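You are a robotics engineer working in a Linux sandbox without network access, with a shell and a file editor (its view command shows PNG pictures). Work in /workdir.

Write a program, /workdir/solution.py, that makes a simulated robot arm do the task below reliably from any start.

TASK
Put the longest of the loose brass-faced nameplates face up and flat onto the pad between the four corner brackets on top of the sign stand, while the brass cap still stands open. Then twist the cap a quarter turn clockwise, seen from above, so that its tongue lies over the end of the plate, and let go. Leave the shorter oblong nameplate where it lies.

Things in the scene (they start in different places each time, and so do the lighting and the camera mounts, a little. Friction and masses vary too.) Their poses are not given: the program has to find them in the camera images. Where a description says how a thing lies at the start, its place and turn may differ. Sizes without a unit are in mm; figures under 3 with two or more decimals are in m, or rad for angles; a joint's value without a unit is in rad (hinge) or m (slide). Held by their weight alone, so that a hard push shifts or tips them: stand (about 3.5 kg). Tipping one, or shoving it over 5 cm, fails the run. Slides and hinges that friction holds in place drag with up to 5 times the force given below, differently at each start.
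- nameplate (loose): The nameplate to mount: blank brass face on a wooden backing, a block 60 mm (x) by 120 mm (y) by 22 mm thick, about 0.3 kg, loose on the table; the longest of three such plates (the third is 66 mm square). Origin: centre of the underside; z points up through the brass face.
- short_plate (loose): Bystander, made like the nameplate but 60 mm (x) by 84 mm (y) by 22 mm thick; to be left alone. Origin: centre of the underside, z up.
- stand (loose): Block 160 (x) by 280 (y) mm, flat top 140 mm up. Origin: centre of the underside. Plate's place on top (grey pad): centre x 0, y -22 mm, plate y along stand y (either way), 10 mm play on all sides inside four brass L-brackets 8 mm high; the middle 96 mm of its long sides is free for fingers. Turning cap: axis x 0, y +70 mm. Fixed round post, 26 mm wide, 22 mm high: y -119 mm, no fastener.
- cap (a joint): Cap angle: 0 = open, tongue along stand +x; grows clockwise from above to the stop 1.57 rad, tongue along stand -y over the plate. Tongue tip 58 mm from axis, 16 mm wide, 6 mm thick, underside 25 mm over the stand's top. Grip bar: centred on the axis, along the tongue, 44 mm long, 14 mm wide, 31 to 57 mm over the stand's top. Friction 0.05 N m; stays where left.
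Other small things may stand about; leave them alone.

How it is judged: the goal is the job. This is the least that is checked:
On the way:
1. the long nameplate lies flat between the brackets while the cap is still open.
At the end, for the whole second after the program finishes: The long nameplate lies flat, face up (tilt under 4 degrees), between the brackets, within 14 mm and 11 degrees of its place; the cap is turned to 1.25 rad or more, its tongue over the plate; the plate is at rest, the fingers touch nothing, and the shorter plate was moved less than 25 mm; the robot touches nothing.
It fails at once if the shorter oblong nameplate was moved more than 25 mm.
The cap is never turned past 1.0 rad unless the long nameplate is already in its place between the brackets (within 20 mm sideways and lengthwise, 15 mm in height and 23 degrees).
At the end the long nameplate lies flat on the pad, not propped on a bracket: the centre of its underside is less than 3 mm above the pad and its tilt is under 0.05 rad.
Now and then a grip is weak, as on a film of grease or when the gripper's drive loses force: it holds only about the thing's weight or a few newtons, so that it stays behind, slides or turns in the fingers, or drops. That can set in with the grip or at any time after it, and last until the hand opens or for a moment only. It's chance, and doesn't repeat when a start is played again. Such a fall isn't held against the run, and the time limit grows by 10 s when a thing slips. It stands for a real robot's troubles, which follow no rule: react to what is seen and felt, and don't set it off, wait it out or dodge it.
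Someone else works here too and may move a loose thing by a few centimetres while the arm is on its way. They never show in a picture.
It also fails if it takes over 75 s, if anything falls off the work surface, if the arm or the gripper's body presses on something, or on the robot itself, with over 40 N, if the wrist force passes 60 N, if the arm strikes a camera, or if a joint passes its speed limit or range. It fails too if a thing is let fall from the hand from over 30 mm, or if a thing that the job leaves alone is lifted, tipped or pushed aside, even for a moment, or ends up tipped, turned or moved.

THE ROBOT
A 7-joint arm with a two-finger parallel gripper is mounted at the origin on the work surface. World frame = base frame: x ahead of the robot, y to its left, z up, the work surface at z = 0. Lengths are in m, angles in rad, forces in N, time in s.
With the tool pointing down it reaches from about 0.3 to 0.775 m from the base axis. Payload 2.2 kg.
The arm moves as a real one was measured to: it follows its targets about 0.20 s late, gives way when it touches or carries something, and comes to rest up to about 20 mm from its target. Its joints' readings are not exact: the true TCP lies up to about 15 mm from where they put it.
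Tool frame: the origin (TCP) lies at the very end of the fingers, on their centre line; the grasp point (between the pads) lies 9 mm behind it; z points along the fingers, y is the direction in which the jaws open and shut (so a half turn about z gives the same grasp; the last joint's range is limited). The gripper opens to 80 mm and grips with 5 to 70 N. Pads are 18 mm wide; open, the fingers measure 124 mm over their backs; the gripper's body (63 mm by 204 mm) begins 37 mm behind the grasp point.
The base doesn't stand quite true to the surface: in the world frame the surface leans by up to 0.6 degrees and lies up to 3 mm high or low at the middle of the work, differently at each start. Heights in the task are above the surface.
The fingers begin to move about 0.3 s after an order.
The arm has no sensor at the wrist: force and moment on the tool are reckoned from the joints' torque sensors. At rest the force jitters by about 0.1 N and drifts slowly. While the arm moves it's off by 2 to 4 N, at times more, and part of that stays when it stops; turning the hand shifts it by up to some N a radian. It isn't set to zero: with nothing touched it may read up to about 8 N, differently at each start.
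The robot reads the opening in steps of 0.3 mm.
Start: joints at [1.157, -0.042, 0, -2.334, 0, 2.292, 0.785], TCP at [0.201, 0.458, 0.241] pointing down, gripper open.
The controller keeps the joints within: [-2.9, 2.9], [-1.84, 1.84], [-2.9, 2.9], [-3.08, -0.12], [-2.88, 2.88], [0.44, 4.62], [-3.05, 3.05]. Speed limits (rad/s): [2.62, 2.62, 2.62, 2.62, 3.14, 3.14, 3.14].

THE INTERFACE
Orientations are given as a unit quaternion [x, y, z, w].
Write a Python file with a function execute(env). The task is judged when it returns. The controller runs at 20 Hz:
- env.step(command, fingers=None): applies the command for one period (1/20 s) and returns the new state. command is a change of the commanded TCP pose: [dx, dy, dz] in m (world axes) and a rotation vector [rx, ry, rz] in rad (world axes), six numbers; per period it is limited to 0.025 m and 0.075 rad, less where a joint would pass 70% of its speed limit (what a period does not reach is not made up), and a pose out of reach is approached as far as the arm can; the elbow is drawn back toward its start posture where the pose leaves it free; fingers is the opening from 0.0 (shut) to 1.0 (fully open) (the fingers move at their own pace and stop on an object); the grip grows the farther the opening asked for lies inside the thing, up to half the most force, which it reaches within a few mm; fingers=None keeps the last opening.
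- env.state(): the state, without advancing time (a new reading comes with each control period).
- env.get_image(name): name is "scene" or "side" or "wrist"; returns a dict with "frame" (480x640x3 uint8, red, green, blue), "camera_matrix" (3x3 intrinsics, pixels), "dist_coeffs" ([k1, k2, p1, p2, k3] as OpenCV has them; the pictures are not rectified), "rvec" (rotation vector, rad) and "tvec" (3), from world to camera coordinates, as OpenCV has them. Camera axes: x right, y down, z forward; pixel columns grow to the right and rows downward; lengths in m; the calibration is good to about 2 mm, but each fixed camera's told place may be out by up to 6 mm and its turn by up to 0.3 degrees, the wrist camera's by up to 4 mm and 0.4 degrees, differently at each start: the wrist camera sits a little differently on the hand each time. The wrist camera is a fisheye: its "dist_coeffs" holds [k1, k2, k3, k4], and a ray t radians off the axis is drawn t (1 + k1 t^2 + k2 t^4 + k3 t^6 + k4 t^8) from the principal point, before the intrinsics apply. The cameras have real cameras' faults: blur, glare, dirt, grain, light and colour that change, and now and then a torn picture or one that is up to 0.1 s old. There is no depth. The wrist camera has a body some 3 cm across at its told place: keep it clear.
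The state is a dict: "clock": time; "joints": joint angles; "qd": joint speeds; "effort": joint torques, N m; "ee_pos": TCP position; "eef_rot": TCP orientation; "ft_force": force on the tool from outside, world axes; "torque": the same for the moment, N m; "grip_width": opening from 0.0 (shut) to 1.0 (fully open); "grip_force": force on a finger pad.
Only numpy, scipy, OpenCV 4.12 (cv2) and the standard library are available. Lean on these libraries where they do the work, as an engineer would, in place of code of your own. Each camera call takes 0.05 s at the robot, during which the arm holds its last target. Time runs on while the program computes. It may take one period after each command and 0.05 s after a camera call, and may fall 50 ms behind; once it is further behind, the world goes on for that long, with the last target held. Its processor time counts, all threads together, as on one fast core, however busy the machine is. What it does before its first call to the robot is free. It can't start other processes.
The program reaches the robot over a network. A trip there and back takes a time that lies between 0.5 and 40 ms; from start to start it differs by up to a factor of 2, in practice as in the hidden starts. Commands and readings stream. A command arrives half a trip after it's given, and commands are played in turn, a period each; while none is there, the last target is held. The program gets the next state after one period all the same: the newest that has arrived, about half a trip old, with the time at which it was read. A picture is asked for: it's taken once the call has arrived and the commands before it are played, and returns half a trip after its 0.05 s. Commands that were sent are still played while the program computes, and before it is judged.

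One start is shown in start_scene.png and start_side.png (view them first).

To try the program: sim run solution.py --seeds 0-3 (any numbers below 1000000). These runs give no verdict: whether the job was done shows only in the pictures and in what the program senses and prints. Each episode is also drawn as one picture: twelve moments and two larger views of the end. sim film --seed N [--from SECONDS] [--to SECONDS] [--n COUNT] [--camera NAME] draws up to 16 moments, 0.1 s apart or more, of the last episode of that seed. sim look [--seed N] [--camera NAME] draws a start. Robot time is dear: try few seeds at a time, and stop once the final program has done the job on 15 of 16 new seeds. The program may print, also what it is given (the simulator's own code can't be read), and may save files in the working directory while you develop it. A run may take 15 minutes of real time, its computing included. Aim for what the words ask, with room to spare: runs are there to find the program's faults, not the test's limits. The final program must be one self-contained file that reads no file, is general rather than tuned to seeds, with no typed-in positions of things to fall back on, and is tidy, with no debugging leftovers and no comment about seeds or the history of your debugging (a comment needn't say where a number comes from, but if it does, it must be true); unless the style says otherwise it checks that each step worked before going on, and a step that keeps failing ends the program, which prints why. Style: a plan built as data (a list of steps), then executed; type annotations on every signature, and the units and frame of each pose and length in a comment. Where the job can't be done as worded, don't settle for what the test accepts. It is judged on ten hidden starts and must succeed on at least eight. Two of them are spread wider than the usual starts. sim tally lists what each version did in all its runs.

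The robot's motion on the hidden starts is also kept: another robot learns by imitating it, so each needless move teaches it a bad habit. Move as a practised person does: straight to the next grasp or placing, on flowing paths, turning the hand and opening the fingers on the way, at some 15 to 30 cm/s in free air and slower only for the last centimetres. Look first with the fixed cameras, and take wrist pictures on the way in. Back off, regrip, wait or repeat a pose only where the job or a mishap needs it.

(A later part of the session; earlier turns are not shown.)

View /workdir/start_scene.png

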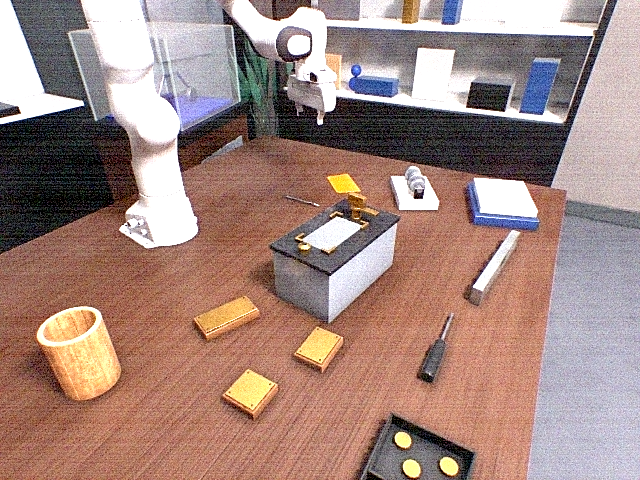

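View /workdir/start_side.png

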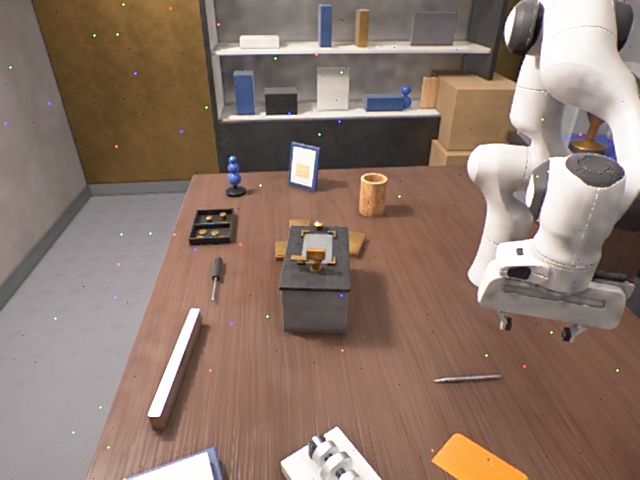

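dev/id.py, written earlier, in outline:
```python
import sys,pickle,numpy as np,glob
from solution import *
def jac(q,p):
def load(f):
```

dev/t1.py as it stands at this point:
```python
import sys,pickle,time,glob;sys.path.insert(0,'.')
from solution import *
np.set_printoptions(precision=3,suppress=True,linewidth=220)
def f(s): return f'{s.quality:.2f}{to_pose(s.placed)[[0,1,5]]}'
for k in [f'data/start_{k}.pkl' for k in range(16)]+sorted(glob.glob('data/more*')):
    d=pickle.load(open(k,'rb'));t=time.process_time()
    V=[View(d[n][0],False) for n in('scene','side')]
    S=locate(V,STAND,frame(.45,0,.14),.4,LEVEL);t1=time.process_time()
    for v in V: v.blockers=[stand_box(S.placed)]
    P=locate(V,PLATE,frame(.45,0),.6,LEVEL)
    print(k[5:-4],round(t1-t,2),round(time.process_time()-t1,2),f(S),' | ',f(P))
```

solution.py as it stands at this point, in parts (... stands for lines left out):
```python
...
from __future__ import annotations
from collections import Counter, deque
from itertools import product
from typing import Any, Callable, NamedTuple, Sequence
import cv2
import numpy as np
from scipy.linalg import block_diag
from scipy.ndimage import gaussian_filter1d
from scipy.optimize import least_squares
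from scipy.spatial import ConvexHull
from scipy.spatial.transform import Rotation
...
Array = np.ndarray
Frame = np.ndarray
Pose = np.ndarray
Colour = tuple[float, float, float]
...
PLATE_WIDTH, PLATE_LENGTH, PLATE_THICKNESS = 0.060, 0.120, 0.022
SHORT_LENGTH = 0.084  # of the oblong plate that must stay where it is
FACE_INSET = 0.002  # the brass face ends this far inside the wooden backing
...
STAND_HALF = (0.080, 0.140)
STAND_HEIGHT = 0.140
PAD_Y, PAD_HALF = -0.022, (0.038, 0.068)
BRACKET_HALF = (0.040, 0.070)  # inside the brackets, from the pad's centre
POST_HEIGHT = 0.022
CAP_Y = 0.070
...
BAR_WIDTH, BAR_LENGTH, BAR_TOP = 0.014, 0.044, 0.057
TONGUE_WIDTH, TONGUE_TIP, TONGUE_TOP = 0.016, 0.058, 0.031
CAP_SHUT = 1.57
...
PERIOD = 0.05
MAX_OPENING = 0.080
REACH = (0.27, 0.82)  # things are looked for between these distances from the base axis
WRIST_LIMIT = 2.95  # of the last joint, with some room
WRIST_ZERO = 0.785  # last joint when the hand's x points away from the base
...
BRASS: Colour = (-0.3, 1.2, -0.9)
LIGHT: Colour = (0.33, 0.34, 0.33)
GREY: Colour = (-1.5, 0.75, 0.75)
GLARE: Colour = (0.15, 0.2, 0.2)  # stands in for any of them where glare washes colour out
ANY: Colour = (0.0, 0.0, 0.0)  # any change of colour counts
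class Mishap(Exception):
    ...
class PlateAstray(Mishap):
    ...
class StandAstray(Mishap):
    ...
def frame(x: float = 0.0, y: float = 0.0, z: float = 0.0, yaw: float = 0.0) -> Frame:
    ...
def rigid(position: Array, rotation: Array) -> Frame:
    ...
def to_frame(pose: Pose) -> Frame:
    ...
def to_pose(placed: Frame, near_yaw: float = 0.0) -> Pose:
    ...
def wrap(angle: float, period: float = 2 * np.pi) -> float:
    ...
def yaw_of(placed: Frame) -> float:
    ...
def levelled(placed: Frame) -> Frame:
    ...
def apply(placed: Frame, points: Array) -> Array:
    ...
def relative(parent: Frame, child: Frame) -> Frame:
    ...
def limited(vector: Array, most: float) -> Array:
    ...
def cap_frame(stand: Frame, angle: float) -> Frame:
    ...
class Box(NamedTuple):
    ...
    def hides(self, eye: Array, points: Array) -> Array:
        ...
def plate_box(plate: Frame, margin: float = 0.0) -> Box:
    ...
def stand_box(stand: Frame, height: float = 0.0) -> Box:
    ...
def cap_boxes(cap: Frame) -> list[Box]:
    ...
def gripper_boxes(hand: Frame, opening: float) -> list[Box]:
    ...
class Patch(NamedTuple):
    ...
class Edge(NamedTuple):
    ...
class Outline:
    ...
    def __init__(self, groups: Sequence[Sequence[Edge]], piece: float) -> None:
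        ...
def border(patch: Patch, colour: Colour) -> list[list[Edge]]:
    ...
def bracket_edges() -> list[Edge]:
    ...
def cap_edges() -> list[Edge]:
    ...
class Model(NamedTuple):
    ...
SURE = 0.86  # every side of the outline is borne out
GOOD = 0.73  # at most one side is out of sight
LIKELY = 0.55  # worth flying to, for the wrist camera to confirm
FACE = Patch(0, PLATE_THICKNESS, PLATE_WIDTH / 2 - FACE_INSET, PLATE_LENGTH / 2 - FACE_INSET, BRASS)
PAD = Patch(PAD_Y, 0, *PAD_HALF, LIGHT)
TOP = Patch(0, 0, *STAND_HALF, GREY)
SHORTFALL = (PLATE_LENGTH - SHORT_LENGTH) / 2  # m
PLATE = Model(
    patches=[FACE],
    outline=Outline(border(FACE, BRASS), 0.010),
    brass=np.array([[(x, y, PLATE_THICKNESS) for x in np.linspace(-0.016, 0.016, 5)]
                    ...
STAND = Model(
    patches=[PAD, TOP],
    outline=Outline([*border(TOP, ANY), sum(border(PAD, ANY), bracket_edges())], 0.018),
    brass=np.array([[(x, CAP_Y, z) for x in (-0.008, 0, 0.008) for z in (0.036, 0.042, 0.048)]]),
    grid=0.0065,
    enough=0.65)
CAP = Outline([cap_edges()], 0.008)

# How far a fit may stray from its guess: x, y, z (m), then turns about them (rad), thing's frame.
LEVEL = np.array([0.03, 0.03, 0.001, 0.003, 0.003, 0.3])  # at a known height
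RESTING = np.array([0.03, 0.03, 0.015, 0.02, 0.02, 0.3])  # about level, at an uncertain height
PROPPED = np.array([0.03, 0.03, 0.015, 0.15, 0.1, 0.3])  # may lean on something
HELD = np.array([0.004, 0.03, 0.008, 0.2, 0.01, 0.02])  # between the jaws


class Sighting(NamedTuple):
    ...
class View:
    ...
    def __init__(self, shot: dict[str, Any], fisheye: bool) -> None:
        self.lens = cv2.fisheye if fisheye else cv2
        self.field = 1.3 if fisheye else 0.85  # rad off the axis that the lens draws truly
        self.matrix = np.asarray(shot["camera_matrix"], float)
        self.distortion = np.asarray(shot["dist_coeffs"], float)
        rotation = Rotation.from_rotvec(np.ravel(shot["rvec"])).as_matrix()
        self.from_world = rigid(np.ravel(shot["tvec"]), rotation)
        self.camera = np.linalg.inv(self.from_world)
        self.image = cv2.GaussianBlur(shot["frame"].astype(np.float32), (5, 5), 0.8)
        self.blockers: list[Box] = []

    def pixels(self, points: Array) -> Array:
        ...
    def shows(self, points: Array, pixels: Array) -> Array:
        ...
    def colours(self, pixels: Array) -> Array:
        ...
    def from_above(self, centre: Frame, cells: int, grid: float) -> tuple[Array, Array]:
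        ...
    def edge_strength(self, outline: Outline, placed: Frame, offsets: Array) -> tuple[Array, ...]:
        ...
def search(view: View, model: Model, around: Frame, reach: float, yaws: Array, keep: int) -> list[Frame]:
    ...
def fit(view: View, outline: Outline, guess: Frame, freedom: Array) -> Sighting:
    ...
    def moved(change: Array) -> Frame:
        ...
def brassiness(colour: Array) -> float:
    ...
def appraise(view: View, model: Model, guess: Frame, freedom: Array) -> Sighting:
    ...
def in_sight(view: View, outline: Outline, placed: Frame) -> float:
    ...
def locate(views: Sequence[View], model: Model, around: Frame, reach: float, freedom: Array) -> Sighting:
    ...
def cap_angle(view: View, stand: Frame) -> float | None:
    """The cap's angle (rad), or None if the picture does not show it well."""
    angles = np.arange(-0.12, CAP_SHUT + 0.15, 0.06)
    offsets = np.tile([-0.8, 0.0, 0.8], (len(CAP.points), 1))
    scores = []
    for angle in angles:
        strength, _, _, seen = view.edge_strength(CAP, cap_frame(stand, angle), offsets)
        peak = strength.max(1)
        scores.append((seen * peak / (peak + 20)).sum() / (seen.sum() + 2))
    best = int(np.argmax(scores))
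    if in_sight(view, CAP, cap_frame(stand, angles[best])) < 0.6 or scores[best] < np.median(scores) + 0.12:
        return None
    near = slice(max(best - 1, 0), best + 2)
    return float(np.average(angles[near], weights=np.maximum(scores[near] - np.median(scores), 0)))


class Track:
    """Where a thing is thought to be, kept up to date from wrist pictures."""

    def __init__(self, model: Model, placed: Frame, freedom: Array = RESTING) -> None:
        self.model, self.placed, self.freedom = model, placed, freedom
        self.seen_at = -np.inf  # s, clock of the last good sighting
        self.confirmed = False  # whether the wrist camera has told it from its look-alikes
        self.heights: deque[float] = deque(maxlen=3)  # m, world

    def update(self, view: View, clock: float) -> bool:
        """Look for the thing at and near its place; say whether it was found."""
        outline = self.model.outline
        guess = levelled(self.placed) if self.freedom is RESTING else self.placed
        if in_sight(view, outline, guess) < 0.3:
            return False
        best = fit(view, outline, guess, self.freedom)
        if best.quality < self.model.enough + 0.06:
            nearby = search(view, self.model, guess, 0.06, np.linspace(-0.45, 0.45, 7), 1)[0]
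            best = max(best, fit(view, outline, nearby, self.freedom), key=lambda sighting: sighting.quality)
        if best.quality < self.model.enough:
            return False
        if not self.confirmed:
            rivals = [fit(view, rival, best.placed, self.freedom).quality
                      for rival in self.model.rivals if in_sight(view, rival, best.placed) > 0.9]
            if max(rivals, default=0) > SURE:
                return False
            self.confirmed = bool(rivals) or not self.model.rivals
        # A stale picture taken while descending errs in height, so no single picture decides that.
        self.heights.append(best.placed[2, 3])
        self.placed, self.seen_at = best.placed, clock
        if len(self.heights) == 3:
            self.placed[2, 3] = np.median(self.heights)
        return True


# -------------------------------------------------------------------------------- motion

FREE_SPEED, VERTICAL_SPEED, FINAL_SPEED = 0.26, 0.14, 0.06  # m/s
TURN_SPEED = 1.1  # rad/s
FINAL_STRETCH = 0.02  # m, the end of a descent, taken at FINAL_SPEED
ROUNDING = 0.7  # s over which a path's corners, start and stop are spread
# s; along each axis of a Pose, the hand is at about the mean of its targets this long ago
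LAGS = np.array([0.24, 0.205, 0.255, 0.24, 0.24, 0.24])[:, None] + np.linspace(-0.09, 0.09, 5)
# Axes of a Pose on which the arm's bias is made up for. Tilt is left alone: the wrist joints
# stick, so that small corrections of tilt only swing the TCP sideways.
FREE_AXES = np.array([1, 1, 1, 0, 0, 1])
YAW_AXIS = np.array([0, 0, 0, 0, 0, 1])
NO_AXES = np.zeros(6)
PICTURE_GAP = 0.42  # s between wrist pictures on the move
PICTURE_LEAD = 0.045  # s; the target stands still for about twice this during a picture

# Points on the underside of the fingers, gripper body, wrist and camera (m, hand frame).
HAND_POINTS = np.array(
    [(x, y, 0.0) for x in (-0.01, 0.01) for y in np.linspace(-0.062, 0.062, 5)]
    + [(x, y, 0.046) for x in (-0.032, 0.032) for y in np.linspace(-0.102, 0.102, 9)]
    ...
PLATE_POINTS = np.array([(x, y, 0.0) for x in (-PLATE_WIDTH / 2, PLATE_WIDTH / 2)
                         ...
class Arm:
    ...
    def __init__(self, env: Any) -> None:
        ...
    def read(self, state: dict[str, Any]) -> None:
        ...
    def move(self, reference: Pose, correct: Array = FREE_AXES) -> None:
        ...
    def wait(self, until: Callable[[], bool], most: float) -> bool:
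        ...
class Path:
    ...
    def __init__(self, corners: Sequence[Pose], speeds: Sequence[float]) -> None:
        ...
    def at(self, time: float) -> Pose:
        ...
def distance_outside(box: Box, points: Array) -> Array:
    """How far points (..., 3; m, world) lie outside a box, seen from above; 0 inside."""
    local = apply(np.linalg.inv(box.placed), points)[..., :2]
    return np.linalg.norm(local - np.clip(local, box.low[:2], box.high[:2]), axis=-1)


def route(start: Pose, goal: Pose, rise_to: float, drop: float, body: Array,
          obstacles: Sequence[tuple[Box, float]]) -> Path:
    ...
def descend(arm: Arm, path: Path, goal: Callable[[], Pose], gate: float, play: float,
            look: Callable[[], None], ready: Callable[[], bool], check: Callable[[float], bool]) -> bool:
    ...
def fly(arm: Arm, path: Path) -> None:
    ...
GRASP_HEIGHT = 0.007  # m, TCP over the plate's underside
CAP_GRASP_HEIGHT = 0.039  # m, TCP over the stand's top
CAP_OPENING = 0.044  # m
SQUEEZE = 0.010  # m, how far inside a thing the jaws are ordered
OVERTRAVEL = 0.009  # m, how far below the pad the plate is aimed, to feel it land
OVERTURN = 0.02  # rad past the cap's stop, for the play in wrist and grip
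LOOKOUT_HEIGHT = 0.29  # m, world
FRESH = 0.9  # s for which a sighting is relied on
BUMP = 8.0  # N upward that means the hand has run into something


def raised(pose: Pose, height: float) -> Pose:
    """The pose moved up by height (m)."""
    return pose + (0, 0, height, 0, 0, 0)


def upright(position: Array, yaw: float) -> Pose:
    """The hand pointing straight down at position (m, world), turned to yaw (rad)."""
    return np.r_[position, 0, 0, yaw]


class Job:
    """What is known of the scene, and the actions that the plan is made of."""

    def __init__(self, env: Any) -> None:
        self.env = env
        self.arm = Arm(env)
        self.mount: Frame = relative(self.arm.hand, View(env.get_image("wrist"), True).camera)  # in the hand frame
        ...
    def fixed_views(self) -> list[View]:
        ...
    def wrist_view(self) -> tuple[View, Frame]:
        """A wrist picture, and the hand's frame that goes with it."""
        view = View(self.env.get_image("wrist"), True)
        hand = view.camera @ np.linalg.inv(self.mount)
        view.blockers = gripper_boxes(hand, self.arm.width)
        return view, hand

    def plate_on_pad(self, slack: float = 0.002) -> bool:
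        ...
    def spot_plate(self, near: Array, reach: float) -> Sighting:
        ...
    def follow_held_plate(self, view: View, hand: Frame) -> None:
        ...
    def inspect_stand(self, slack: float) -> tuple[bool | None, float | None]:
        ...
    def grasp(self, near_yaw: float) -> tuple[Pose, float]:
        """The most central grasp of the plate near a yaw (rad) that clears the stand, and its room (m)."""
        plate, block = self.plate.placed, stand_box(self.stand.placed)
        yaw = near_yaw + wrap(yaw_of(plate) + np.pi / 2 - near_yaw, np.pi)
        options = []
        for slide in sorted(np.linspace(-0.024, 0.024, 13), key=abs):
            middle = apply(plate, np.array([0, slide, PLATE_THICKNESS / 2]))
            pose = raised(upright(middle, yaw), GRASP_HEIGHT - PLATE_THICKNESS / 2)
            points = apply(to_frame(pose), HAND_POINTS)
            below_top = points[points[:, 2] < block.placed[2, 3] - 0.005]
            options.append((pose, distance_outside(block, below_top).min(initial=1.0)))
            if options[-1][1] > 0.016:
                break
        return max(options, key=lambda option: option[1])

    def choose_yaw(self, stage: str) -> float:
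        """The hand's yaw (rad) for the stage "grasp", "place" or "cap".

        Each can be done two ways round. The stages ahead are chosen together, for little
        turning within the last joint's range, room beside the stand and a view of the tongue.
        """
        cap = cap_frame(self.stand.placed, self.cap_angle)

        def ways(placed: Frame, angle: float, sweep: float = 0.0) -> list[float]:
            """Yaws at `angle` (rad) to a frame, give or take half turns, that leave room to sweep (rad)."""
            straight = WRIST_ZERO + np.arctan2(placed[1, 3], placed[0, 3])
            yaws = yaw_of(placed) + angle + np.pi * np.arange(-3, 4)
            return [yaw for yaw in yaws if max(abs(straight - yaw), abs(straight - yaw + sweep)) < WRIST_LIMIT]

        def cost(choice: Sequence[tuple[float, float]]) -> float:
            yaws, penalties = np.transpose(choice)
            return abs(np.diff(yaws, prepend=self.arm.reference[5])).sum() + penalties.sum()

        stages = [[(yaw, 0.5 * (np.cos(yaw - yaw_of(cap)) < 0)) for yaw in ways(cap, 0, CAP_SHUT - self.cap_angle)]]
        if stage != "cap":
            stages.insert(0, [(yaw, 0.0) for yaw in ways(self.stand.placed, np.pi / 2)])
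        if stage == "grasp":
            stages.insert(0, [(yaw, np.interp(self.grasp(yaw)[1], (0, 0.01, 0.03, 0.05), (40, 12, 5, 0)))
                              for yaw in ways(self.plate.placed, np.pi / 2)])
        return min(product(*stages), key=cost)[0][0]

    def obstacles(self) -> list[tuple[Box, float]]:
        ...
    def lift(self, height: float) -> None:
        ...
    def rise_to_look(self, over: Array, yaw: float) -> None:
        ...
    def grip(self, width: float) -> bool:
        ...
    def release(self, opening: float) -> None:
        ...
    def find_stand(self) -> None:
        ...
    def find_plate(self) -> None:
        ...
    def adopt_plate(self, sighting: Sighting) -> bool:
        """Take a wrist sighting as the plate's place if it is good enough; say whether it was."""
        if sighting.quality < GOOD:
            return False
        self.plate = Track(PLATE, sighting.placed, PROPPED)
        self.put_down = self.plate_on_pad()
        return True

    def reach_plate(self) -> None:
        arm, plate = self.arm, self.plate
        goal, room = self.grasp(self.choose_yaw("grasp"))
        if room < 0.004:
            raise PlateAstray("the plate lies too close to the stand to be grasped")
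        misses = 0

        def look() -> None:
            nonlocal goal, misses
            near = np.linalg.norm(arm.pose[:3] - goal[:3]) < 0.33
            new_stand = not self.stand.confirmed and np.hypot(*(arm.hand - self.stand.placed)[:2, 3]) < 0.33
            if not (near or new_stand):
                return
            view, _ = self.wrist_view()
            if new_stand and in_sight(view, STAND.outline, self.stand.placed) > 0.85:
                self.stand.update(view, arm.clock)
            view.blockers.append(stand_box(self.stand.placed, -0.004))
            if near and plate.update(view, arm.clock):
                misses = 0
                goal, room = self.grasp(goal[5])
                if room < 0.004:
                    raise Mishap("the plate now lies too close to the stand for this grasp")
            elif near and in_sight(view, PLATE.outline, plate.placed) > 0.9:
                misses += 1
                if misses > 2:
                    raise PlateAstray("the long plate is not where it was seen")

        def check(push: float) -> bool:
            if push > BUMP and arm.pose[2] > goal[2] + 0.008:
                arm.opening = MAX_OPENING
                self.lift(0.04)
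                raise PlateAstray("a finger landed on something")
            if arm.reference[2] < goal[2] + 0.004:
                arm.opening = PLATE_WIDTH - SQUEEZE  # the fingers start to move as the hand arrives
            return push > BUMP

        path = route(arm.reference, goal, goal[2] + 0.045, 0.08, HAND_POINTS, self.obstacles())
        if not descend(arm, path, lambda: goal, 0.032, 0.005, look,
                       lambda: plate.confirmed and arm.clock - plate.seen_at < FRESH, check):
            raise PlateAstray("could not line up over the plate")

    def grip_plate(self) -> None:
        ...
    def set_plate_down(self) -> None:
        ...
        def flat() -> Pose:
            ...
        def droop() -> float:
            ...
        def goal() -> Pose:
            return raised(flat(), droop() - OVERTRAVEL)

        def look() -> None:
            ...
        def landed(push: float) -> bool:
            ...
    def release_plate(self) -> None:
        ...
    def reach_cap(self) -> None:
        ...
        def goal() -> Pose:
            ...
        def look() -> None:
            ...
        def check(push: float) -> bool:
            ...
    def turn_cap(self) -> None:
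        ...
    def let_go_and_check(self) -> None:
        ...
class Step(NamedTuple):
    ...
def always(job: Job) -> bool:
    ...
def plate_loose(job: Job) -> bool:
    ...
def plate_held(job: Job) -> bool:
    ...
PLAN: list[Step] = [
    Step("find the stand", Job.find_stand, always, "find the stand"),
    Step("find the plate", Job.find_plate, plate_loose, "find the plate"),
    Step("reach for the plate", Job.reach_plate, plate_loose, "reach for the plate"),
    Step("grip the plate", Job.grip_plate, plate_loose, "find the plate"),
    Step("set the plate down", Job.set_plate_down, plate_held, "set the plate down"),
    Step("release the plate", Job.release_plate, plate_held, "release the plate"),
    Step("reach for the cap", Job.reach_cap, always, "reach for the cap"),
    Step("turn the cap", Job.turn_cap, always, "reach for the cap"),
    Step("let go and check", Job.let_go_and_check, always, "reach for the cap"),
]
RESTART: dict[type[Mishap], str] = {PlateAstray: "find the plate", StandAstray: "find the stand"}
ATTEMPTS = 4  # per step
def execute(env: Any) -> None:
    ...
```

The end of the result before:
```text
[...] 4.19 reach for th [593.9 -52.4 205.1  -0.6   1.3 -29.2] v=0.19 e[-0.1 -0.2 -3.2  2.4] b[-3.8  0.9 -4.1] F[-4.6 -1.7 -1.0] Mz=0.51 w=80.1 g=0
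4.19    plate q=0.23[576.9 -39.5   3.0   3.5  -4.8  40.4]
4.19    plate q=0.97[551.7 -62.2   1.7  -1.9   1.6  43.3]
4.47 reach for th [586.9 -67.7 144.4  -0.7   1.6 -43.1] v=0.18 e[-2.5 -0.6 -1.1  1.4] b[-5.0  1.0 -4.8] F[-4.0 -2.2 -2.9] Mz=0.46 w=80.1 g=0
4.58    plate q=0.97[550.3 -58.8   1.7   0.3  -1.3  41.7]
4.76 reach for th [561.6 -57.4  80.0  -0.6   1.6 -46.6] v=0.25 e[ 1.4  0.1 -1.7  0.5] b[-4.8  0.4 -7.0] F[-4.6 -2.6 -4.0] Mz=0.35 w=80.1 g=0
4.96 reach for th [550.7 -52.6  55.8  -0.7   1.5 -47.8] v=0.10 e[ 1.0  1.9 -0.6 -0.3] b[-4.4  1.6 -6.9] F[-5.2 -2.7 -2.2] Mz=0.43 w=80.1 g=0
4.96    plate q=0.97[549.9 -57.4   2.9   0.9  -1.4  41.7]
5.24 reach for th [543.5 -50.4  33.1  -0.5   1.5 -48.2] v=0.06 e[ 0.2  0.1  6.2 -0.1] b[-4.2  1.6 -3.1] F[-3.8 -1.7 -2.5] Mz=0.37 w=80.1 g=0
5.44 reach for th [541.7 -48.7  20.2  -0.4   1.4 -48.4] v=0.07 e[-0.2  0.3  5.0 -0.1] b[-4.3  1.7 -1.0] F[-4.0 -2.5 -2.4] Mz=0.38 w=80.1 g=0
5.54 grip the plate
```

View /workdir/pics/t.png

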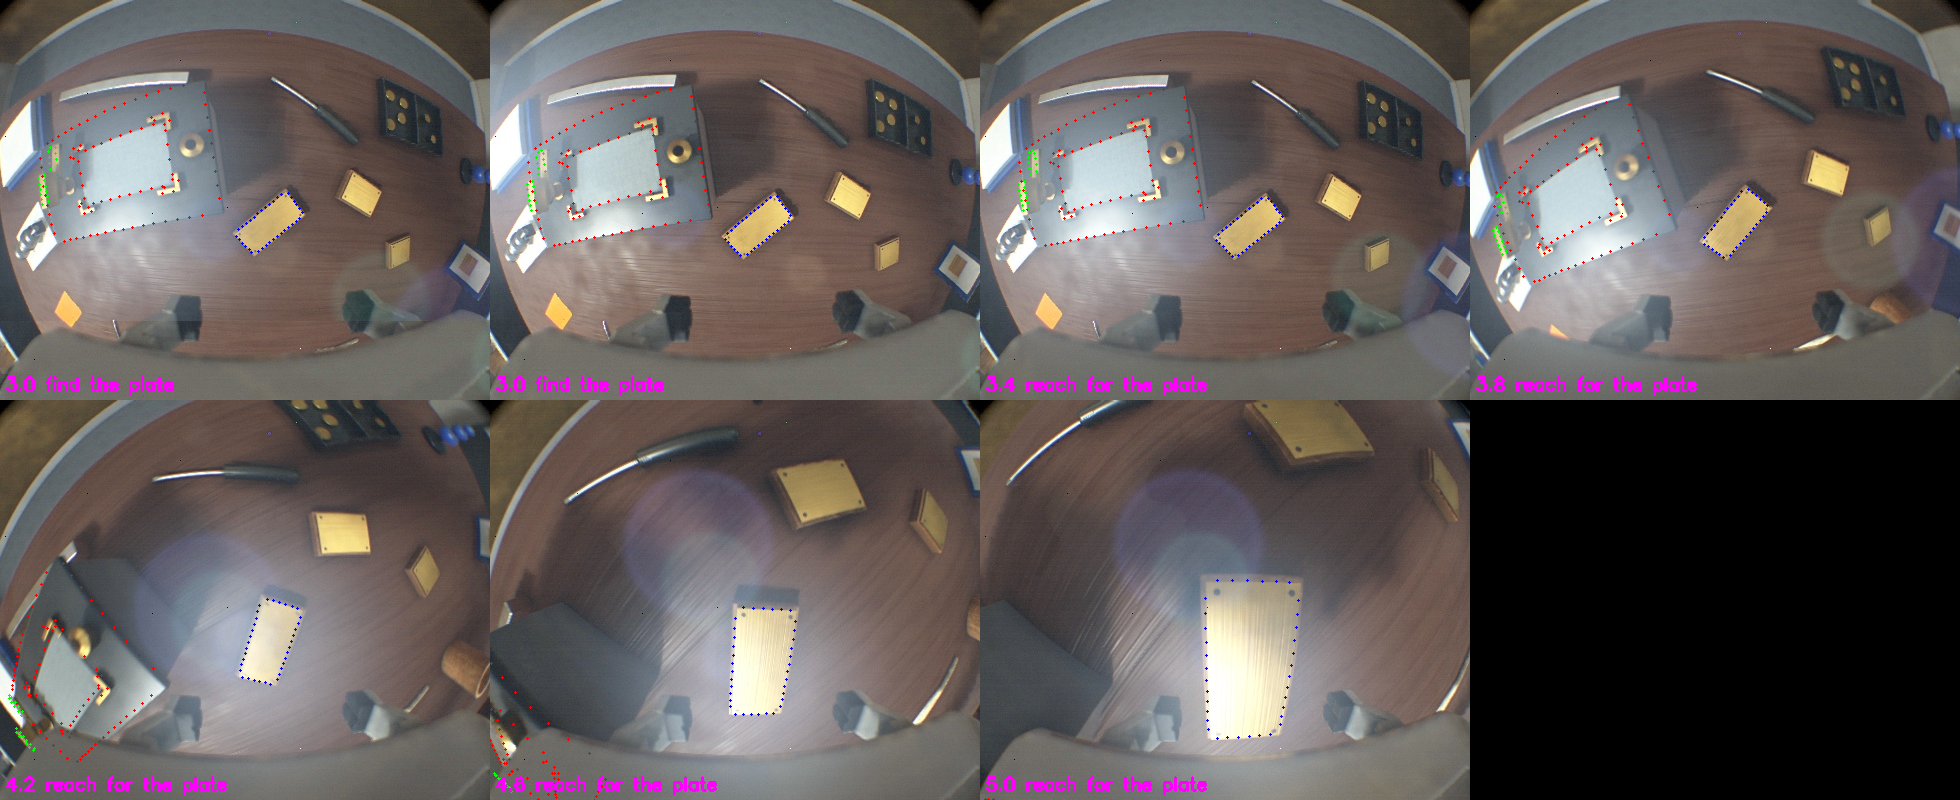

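```bash
cd /workdir; cat > dev/id4.py <<'E'
import sys;sys.path.insert(0,'dev')
from id import *
D=[]
for f in sorted(glob.glob('data/run*')):
    log=pickle.load(open(f,'rb'))[0]
    t,C,X,Q,J,ok,held,QD=load(f);Rf=np.array([l[2] for l in log])
    T=np.r_[t,t[1:]-.0499];CC=np.r_[C,C[:-1]];o=np.argsort(T)
    D.append((t,T[o],CC[o],X,Q,J,ok,held,QD,Rf))
def run(lag,w,Kx,Kr,mode,show=False,damp=True):
    A=[];Y=[]
    for t,T,C,X,Q,J,ok,held,QD,Rf in D:
        due=lambda T,C,s=0: np.array([np.mean([np.interp(t-a-s,T,c) for a in lag+np.linspace(-.09,.09,5)],0) for c in C.T]).T
        r=X-due(T,C);v=(due(t,Rf,-.05)-due(t,Rf,.05))/.1
        qd=np.einsum('nij,nj->ni',np.linalg.pinv(J),v)
        if mode=='act': qd=np.gradient(Q,t,axis=0)
        s=np.zeros_like(Q)
        for i in range(1,len(Q)): s[i]=np.clip(s[i-1]+qd[i]*(t[i]-t[i-1])/w,-1,1)
        K=np.diag([40,30,50,25,35,25,10.])+J.transpose(0,2,1)@np.diag([Kx]*3+[Kr]*3)@J
        M=(J@np.linalg.inv(K))[:,:3]
        a=np.concatenate([(M*s[:,None])[...,:6],(M*qd[:,None])[...,:6]*damp,np.einsum('nij,nj->ni',M,J[:,2]*held[:,None])[...,None]],2)
        hp=lambda a:a-gaussian_filter1d(a,10,axis=0)
        A.append(hp(a)[ok]);Y.append(hp(r[:,:3]*ok[:,None])[ok])
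    A=np.concatenate(A);Y=np.concatenate(Y)
    x=np.linalg.lstsq(A.reshape(-1,A.shape[2]),Y.ravel(),rcond=None)[0]
    print(lag,w,Kx,Kr,mode,Y.std(0)*1e3,(Y-A@x).std(0)*1e3,x)
for mode in ('act','ref'):
  for lag in (.17,.2,.23):
    for w in (.002,.01): run(lag,w,750,15,mode)
for Kx in (0,300,1500): run(.2,.005,Kx,15,'ref')
for lag in (.2,.22):
  for Kx in (0,300,750): run(lag,.005,Kx,15,'ref',damp=False)
E
OMP_NUM_THREADS=1 python3 dev/id4.py
```

```text
0.17 0.002 750 15 act [3.43 3.39 3.34] [1.99 2.79 2.31] [-1.15 -1.01  0.78 -1.39  1.78 -1.19 -1.82 -6.64 -4.17 -3.22  4.76 -0.53 -3.22]
0.17 0.01 750 15 act [3.43 3.39 3.34] [2.03 2.82 2.34] [-0.63 -1.14  0.97 -1.64  2.44 -0.7  -2.   -5.97 -4.48 -2.3   3.76 -1.55 -3.79]
0.2 0.002 750 15 act [3.34 3.31 2.81] [2.16 2.93 2.31] [-0.63 -0.87  1.1  -1.38  0.66 -1.19  5.77 -4.93  3.04 -0.48  4.36  2.27 -3.69]
0.2 0.01 750 15 act [3.34 3.31 2.81] [2.17 2.95 2.28] [ 0.01 -1.05  1.22 -1.72  0.93 -0.86  5.35 -4.29  2.73  0.55  4.12  1.9  -4.17]
0.23 0.002 750 15 act [3.37 3.66 2.67] [2.44 3.11 2.51] [-0.35 -0.76  1.41 -1.39 -0.45 -1.14 14.69 -2.96 10.94  2.33  3.02  4.82 -4.16]
0.23 0.01 750 15 act [3.37 3.66 2.67] [2.42 3.14 2.44] [ 0.39 -0.99  1.41 -1.8  -0.41 -0.93 14.03 -2.35 10.82  3.44  3.29  4.97 -4.57]
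0.17 0.002 750 15 ref [3.43 3.39 3.34] [2.69 3.02 2.7 ] [-0.33 -0.39  1.    0.1  -1.94 -0.15  2.35 -8.72 -0.3  -1.96 11.2  -2.59 -2.81]
0.17 0.01 750 15 ref [3.43 3.39 3.34] [2.62 2.92 2.5 ] [-1.21 -1.15  1.   -0.63 -1.16 -0.9   3.1  -7.85 -0.6  -0.76 10.02  1.65 -2.96]
0.2 0.002 750 15 ref [3.34 3.31 2.81] [2.63 2.98 2.53] [-0.53 -0.45  0.97  0.03 -2.16 -0.31 11.4  -6.56  9.04  1.11  8.34  0.76 -3.6 ]
0.2 0.01 750 15 ref [3.34 3.31 2.81] [2.55 2.86 2.31] [-1.15 -1.13  0.99 -0.81 -1.24 -1.02 11.63 -5.67  8.69  2.48  6.74  4.82 -3.77]
0.23 0.002 750 15 ref [3.37 3.66 2.67] [2.72 3.05 2.57] [-0.63 -0.52  0.93  0.   -2.48 -0.47 20.58 -4.09 18.94  3.98  5.04  4.27 -4.36]
0.23 0.01 750 15 ref [3.37 3.66 2.67] [2.62 2.94 2.37] [-0.98 -1.11  0.9  -0.93 -1.61 -1.1  20.2  -3.23 18.63  5.42  3.27  7.95 -4.54]
0.2 0.005 0 15 ref [3.34 3.31 2.81] [3.06 2.94 2.36] [-0.07 -0.11  0.12 -0.08 -0.13 -0.12  1.96 -1.11  2.23  0.1   1.01  0.82 -0.53]
0.2 0.005 300 15 ref [3.34 3.31 2.81] [2.64 2.91 2.44] [-0.39 -0.44  0.48 -0.19 -0.69 -0.43  6.22 -3.59  5.39  0.72  2.62  1.22 -2.16]
0.2 0.005 1500 15 ref [3.34 3.31 2.81] [2.62 2.94 2.46] [ -1.63  -1.29   1.91  -0.38  -4.17  -1.06  20.69 -10.22  13.85   2.89  17.43   5.37  -5.73]
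0.2 0.005 0 15 ref [3.34 3.31 2.81] [3.2  3.16 2.65] [ 0.08 -0.25  0.22 -0.07  0.27 -0.    0.    0.    0.    0.    0.    0.   -0.49]
0.2 0.005 300 15 ref [3.34 3.31 2.81] [2.9  3.07 2.68] [ 0.45 -0.93  0.96 -0.25  0.51 -0.22  0.    0.    0.    0.    0.    0.   -1.86]
0.2 0.005 750 15 ref [3.34 3.31 2.81] [2.87 3.07 2.67] [ 1.   -1.58  1.94 -0.43  0.36 -0.37  0.    0.    0.    0.    0.    0.   -3.15]
0.22 0.005 0 15 ref [3.35 3.49 2.66] [3.17 3.36 2.57] [ 0.13 -0.19  0.26 -0.06  0.4   0.01  0.    0.    0.    0.    0.    0.   -0.54]
0.22 0.005 300 15 ref [3.35 3.49 2.66] [2.89 3.26 2.65] [ 0.64 -0.77  1.14 -0.22  0.89 -0.28  0.    0.    0.    0.    0.    0.   -2.19]
0.22 0.005 750 15 ref [3.35 3.49 2.66] [2.86 3.25 2.65] [ 1.35 -1.33  2.31 -0.39  1.11 -0.48  0.    0.    0.    0.    0.    0.   -3.92]
```

```bash
cd /workdir; python3 dev/show.py 4527038 0 0.1 4 | cut -c1-200; python3 - <<'E'
import pickle,cv2,numpy as np
log,ims,ev=pickle.load(open(f'data/run_4527038.pkl','rb'))
cv2.imwrite('pics/t.png',np.hstack([cv2.resize(cv2.imdecode(ims[i][1]['frame'],1),None,fx=1.5,fy=1.5) for i in (1,2)])[...,::-1])
E
```

View /workdir/pics/t.png

```text
0.00 find the stand
0.00    stand q=0.93[651.8 202.7 129.6   0.5   0.1   9.8]
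0.00    stand q=0.91[663.3 185.7 127.8   0.4  -0.0  10.1]
0.00 find the plate
0.00    plate q=0.97[565.9 -53.6  13.6   0.2   0.0  42.5]
0.00    plate q=0.05[569.0 -48.4  13.6   0.2   0.0  43.3]
0.00    plate q=0.42[ 620.9 -227.9   -0.3   -0.0   -0.1  157.5]
0.00    plate q=0.42[ 633.6 -196.1   -0.3   -0.0   -0.1  158.9]
0.00    plate q=0.39[586.1 -52.1   0.0   0.0   0.0 113.1]
0.00    plate q=0.69[287.3 503.3   0.5   0.1  -0.0  44.6]
0.00    rival q=0.30[289.2 502.1   0.8   0.1  -0.1  42.3]
0.00    rival q=0.40[293.5 497.0   0.9   0.2  -0.0  48.7]
0.00    plate q=0.05[281.8 507.9   0.6   0.1  -0.0  45.5]
0.00    plate q=0.48[513.9 510.9  -0.4   0.1   0.0  28.8]
0.00    plate q=0.66[556.7 503.6   1.4  -0.1   0.1 118.8]
```

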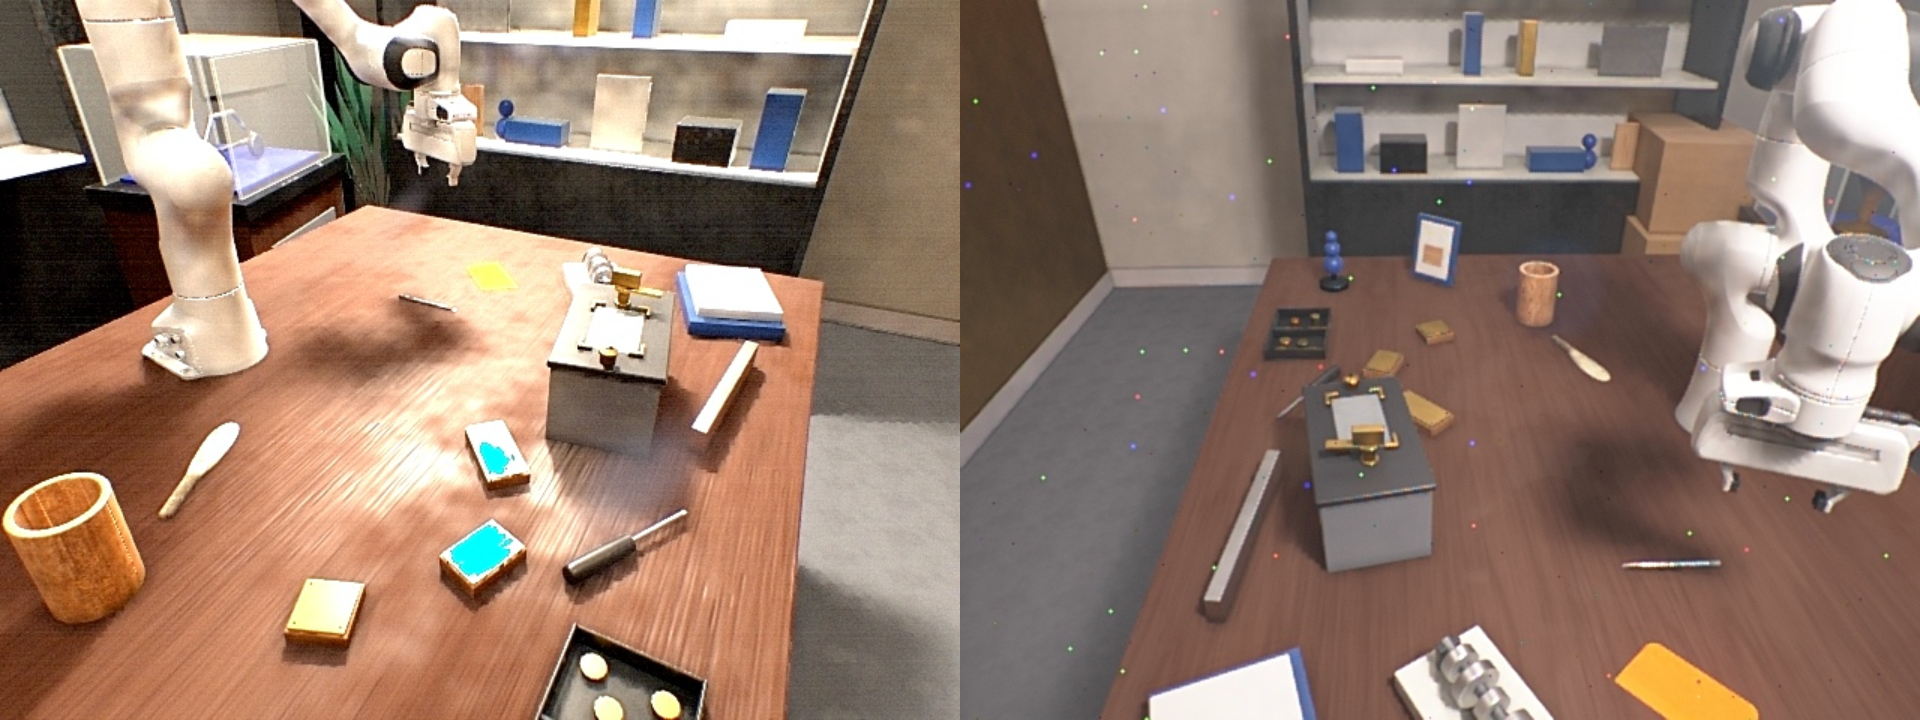

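```bash
cd /workdir; python3 - <<'E'
s=open('solution.py').read()
def rep(a,b,n=1):
    global s
    assert s.count(a)==n,(a,s.count(a));s=s.replace(a,b)
rep('''        self.image = cv2.GaussianBlur(shot["frame"].astype(np.float32), (5, 5), 0.8)
''','''        picture = np.array(shot["frame"])
        picture[cv2.inRange(picture, (0, 170, 170), (110, 255, 255)) > 0] = 255  # glare that overflowed to cyan
        self.image = cv2.GaussianBlur(picture.astype(np.float32), (5, 5), 0.8)
''')
rep("LEVEL = np.array([0.03, 0.03, 0.001, 0.003, 0.003, 0.3])","LEVEL = np.array([0.03, 0.03, 0.0001, 0.002, 0.002, 0.3])")
rep("LAGS = np.array([0.24, 0.205, 0.255, 0.24, 0.24, 0.24])","LAGS = np.array([0.225, 0.205, 0.235, 0.24, 0.24, 0.24])")
rep('''    """How far points (..., 3; m, world) lie outside a box, seen from above; 0 inside."""
    local = apply(np.linalg.inv(box.placed), points)[..., :2]
    return np.linalg.norm(local - np.clip(local, box.low[:2], box.high[:2]), axis=-1)''','''    """How far (m) points (..., 3; m, world) lie outside a box, seen from above; negative inside."""
    local = apply(np.linalg.inv(levelled(box.placed)), points)[..., :2]
    beyond = np.maximum(box.low[:2] - local, local - box.high[:2])
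    return np.linalg.norm(np.maximum(beyond, 0), axis=-1) + np.minimum(beyond.max(-1), 0)''')
rep("for x in (-0.032, 0.032) for y in np.linspace(-0.102, 0.102, 9)]","for x in np.linspace(-0.032, 0.032, 7) for y in np.linspace(-0.102, 0.102, 21)]")
rep("np.linspace(-0.024, 0.024, 13)","np.linspace(-0.032, 0.032, 17)")
rep('''            if options[-1][1] > 0.016:
''','''            if options[-1][1] > 0.016 - 0.2 * abs(slide):
''')
rep("room < 0.004","room < LEAST_ROOM",2)
rep("FRESH = 0.9","LEAST_ROOM = 0.0  # m between hand and stand for a grasp to be tried\nCREEP = 0.0025  # m that the hand creeps away from the base as a descent comes to rest\nFRESH = 0.9")
rep("(0, 0.01, 0.03, 0.05), (40, 12, 5, 0)","(-0.1, 0, 0.01, 0.03, 0.05), (140, 40, 12, 5, 0)")
rep('''class Job:''','''def allow_for_creep(pose: Pose) -> Pose:
    """Where to aim a descent for it to end at this pose."""
    return pose - np.r_[CREEP * pose[:2] / np.hypot(*pose[:2]), 0, 0, 0, 0]


class Job:''')
rep("return raised(flat(), droop() - OVERTRAVEL)","return allow_for_creep(raised(flat(), droop() - OVERTRAVEL))")
rep("descend(arm, path, lambda: goal, 0.032","descend(arm, path, lambda: allow_for_creep(goal), 0.032")
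# de-rotation
rep('''        # A stale picture taken''','''        if self.freedom is RESTING and view.tcp is not None:
            # A level thing that seems to lean shows how far the joints misread the hand's tilt.
            lean = limited(np.cross(best.placed[:3, 2], (0, 0, 1)), 0.04)
            best.placed[:3, 3] += 0.8 * np.cross(lean, best.placed[:3, 3] - view.tcp)
        # A stale picture taken''')
rep('''        self.blockers: list[Box] = []
''','''        self.blockers: list[Box] = []
        self.tcp: Array | None = None  # m, world, for a wrist picture
''')
rep("        view.blockers = gripper_boxes(hand, self.arm.width)\n","        view.blockers, view.tcp = gripper_boxes(hand, self.arm.width), hand[:3, 3]\n")
rep("self.plate = Track(PLATE, sighting.placed, PROPPED)","self.plate = Track(PLATE, sighting.placed, PROPPED)")
open('solution.py','w').write(s)
E
cat > dev/t1.py <<'E'
import sys,pickle,time,glob;sys.path.insert(0,'.')
from solution import *
np.set_printoptions(precision=3,suppress=True,linewidth=220)
def f(s): return f'{s.quality:.2f}{to_pose(s.placed)[[0,1,2,5]]}'
for k in [f'data/start_{k}.pkl' for k in range(16)]+sorted(glob.glob('data/more*'))+sorted(glob.glob('data/run*')):
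    d=pickle.load(open(k,'rb'));t=time.process_time()
    if 'run' in k: V=[View(dict(m[1],frame=cv2.imdecode(m[1]['frame'],1)),False) for m in d[1][1:3]]
    else: V=[View(d[n][0],False) for n in('scene','side')]
    S=locate(V,STAND,frame(.45,0,.14),.4,LEVEL);t1=time.process_time()
    for v in V: v.blockers=[stand_box(S.placed)]
    P=locate(V,PLATE,frame(.45,0),.6,LEVEL)
    j=Job.__new__(Job);j.stand=Track(STAND,S.placed);j.plate=Track(PLATE,P.placed)
    print(k[5:-4],round(time.process_time()-t,2),f(S),' | ',f(P),[(round(g[1]*1e3),round(np.hypot(*(g[0][:2]-P.placed[:2,3]))*1e3)) for g in map(j.grasp,(1.5,-1.5))])
E
OMP_NUM_THREADS=1 python3 dev/t1.py
```

```text
start_0 0.34 0.82[ 0.506  0.267  0.14  -0.28 ]  |  0.81[ 0.649 -0.127  0.     0.281] [(172, 0), (212, 0)]
start_1 0.24 0.90[0.652 0.172 0.14  0.264]  |  0.78[ 0.447 -0.227 -0.     2.799] [(212, 0), (247, 0)]
start_2 0.22 0.93[ 0.617  0.127  0.14  -0.227]  |  0.78[ 0.696 -0.106 -0.     2.896] [(16, 0), (36, 0)]
start_3 0.22 0.86[0.529 0.112 0.14  0.053]  |  0.97[ 0.473 -0.404 -0.    -0.074] [(285, 0), (325, 0)]
start_4 0.22 0.86[ 0.665  0.15   0.14  -0.257]  |  0.92[ 0.434 -0.056 -0.    -0.037] [(65, 0), (65, 0)]
start_5 0.25 0.92[ 0.484  0.121  0.14  -0.116]  |  0.78[ 0.479 -0.167 -0.     2.783] [(56, 0), (92, 0)]
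start_6 0.22 0.78[ 0.547  0.045  0.14  -0.088]  |  0.93[ 0.539 -0.188 -0.     0.017] [(16, 8), (45, 0)]
start_7 0.27 0.92[ 0.534  0.279  0.14  -0.186]  |  0.97[ 0.403 -0.471 -0.    -0.045] [(537, 0), (574, 0)]
start_8 0.3 0.90[0.509 0.139 0.14  0.155]  |  0.97[ 0.554 -0.301 -0.     2.657] [(213, 0), (215, 0)]
start_9 0.29 0.86[0.656 0.184 0.14  0.175]  |  0.78[ 0.559 -0.038  0.     0.743] [(8, 32), (8, 32)]
start_10 0.32 0.87[ 0.657  0.149  0.14  -0.214]  |  0.78[ 0.557 -0.136 -0.     0.132] [(79, 0), (95, 0)]
start_11 0.3 0.91[ 0.593  0.047  0.14  -0.283]  |  0.94[ 0.544 -0.433 -0.     3.04 ] [(251, 0), (288, 0)]
start_12 0.25 0.84[ 0.591  0.197  0.14  -0.233]  |  0.94[ 0.528 -0.202 -0.     2.766] [(174, 0), (216, 0)]
start_13 0.19 0.93[ 0.446  0.194  0.14  -0.141]  |  0.97[ 0.435 -0.099 -0.     0.124] [(70, 0), (101, 0)]
start_14 0.23 0.86[0.474 0.214 0.14  0.226]  |  0.97[ 0.586 -0.131 -0.    -0.095] [(130, 0), (159, 0)]
start_15 0.24 0.86[ 0.625  0.102  0.14  -0.276]  |  0.90[ 0.579 -0.15  -0.     2.986] [(30, 0), (67, 0)]
more_3969443 0.23 0.90[ 0.433  0.237  0.14  -0.239]  |  0.97[ 0.512 -0.271 -0.     0.221] [(271, 0), (307, 0)]
more_4043328 0.57 0.64[0.54  0.181 0.14  0.084]  |  0.71[ 0.376 -0.279  0.     2.938] [(244, 0), (280, 0)]
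more_4055997 0.26 0.92[ 0.574  0.034  0.14  -0.015]  |  0.95[ 0.544 -0.327 -0.     0.177] [(138, 0), (170, 0)]
more_4063891 0.42 0.79[ 0.495  0.018  0.14  -0.091]  |  0.97[ 0.613 -0.194 -0.     0.252] [(15, 24), (36, 0)]
more_4091289 0.4 0.91[ 0.664  0.017  0.14  -0.103]  |  0.90[ 0.48  -0.258  0.    -0.042] [(105, 0), (114, 0)]
more_4161260 0.27 0.87[ 0.463  0.117  0.14  -0.082]  |  0.87[ 0.408 -0.356 -0.     0.122] [(252, 0), (283, 0)]
more_4178595 0.22 0.75[ 0.54   0.077  0.14  -0.147]  |  0.97[ 0.603 -0.242 -0.     0.193] [(86, 0), (122, 0)]
more_4179175 0.23 0.93[ 0.634  0.1    0.14  -0.072]  |  0.78[ 0.527 -0.363 -0.     0.304] [(251, 0), (262, 0)]
more_4218511 0.21 0.87[ 0.505  0.249  0.14  -0.257]  |  0.97[ 0.548 -0.324 -0.     0.099] [(333, 0), (370, 0)]
more_4236271 0.38 0.68[0.458 0.129 0.14  0.135]  |  0.84[ 0.567 -0.305 -0.     2.858] [(213, 0), (235, 0)]
more_4236645 0.2 0.89[0.529 0.095 0.14  0.114]  |  0.97[ 0.474 -0.33  -0.     2.776] [(185, 0), (223, 0)]
more_4240364 0.23 0.94[0.597 0.136 0.14  0.093]  |  0.77[ 0.573 -0.095 -0.     0.33 ] [(17, 12), (32, 0)]
more_4255075 0.23 0.86[ 0.556  0.182  0.14  -0.274]  |  0.91[ 0.42  -0.094 -0.     0.181] [(87, 0), (89, 0)]
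more_4270999 0.26 0.79[ 0.458  0.13   0.14  -0.304]  |  0.84[ 0.525 -0.413 -0.     0.484] [(311, 0), (328, 0)]
more_4275389 0.33 0.70[ 0.603  0.143  0.14  -0.119]  |  0.97[ 0.61  -0.106  0.     0.118] [(23, 0), (59, 0)]
more_4318689 0.22 0.90[0.497 0.116 0.14  0.032]  |  0.94[ 0.389 -0.203  0.     2.557] [(88, 0), (133, 0)]
more_4332001 0.23 0.90[ 0.424  0.049  0.14  -0.105]  |  0.82[ 0.605 -0.103 -0.     0.49 ] [(27, 0), (27, 0)]
more_4397699 0.25 0.87[0.426 0.182 0.14  0.279]  |  0.95[ 0.542 -0.08  -0.     0.353] [(59, 0), (95, 0)]
more_4425222 0.26 0.93[0.572 0.189 0.14  0.015]  |  0.93[ 0.494 -0.201 -0.     2.62 ] [(158, 0), (185, 0)]
more_4429034 0.45 0.69[ 0.463  0.09   0.14  -0.149]  |  0.78[ 0.46  -0.26   0.     0.061] [(123, 0), (160, 0)]
more_4499408 0.55 0.60[ 0.546  0.223  0.14  -0.254]  |  0.00[0.45 0.   0.   0.  ] [(17, 0), (43, 0)]
more_4506104 0.2 0.87[ 0.441  0.181  0.14  -0.097]  |  0.97[ 0.427 -0.14  -0.     0.326] [(103, 0), (111, 0)]
more_4611507 0.24 0.88[ 0.549  0.13   0.14  -0.005]  |  0.97[ 0.628 -0.27  -0.     0.292] [(178, 0), (213, 0)]
more_4623175 0.21 0.90[0.384 0.241 0.14  0.092]  |  0.97[ 0.641 -0.218 -0.     0.315] [(278, 0), (319, 0)]
run_4098006 0.25 0.90[ 0.593  0.047  0.14  -0.282]  |  0.93[ 0.544 -0.433 -0.     3.046] [(251, 0), (288, 0)]
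run_4110465 0.19 0.89[ 0.447  0.194  0.14  -0.143]  |  0.97[ 0.437 -0.1   -0.     0.115] [(70, 0), (103, 0)]
run_4175252 0.26 0.85[ 0.665  0.151  0.14  -0.25 ]  |  0.85[ 0.433 -0.056 -0.    -0.03 ] [(65, 0), (65, 0)]
run_4179175 0.27 0.85[ 0.633  0.099  0.14  -0.066]  |  0.78[ 0.527 -0.361 -0.     0.318] [(249, 0), (258, 0)]
run_4218511 0.36 0.85[ 0.505  0.249  0.14  -0.261]  |  0.96[ 0.548 -0.325 -0.     0.11 ] [(334, 0), (370, 0)]
run_4255075 0.38 0.84[ 0.556  0.181  0.14  -0.271]  |  0.84[ 0.42  -0.094 -0.     0.192] [(86, 0), (87, 0)]
run_4292612 0.37 0.76[ 0.506  0.267  0.14  -0.279]  |  0.80[ 0.649 -0.127  0.     0.28 ] [(172, 0), (212, 0)]
run_4320617 0.33 0.83[ 0.591  0.197  0.14  -0.235]  |  0.94[ 0.528 -0.203 -0.     2.769] [(175, 0), (216, 0)]
run_4355651 0.46 0.88[0.652 0.172 0.14  0.264]  |  0.72[ 0.447 -0.227 -0.     2.798] [(212, 0), (247, 0)]
run_4386653 0.29 0.91[ 0.534  0.279  0.14  -0.178]  |  0.92[ 0.403 -0.471 -0.    -0.052] [(537, 0), (574, 0)]
run_4504857 0.33 0.86[ 0.625  0.102  0.14  -0.272]  |  0.81[ 0.579 -0.15  -0.     2.941] [(31, 0), (68, 0)]
run_4506104 0.31 0.86[ 0.441  0.182  0.14  -0.099]  |  0.95[ 0.427 -0.139 -0.     0.32 ] [(103, 0), (111, 0)]
run_4509396 0.37 0.81[0.472 0.224 0.14  0.228]  |  0.97[ 0.586 -0.131 -0.    -0.087] [(140, 0), (170, 0)]
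run_4527038 0.36 0.82[0.656 0.184 0.14  0.171]  |  0.76[ 0.559 -0.04   0.     0.74 ] [(9, 32), (9, 32)]
run_4611507 0.34 0.86[ 0.549  0.13   0.14  -0.007]  |  0.96[ 0.628 -0.27  -0.     0.295] [(178, 0), (213, 0)]
run_4640508 0.38 0.84[ 0.658  0.157  0.14  -0.228]  |  0.78[ 0.556 -0.135 -0.     0.133] [(88, 0), (101, 0)]
```

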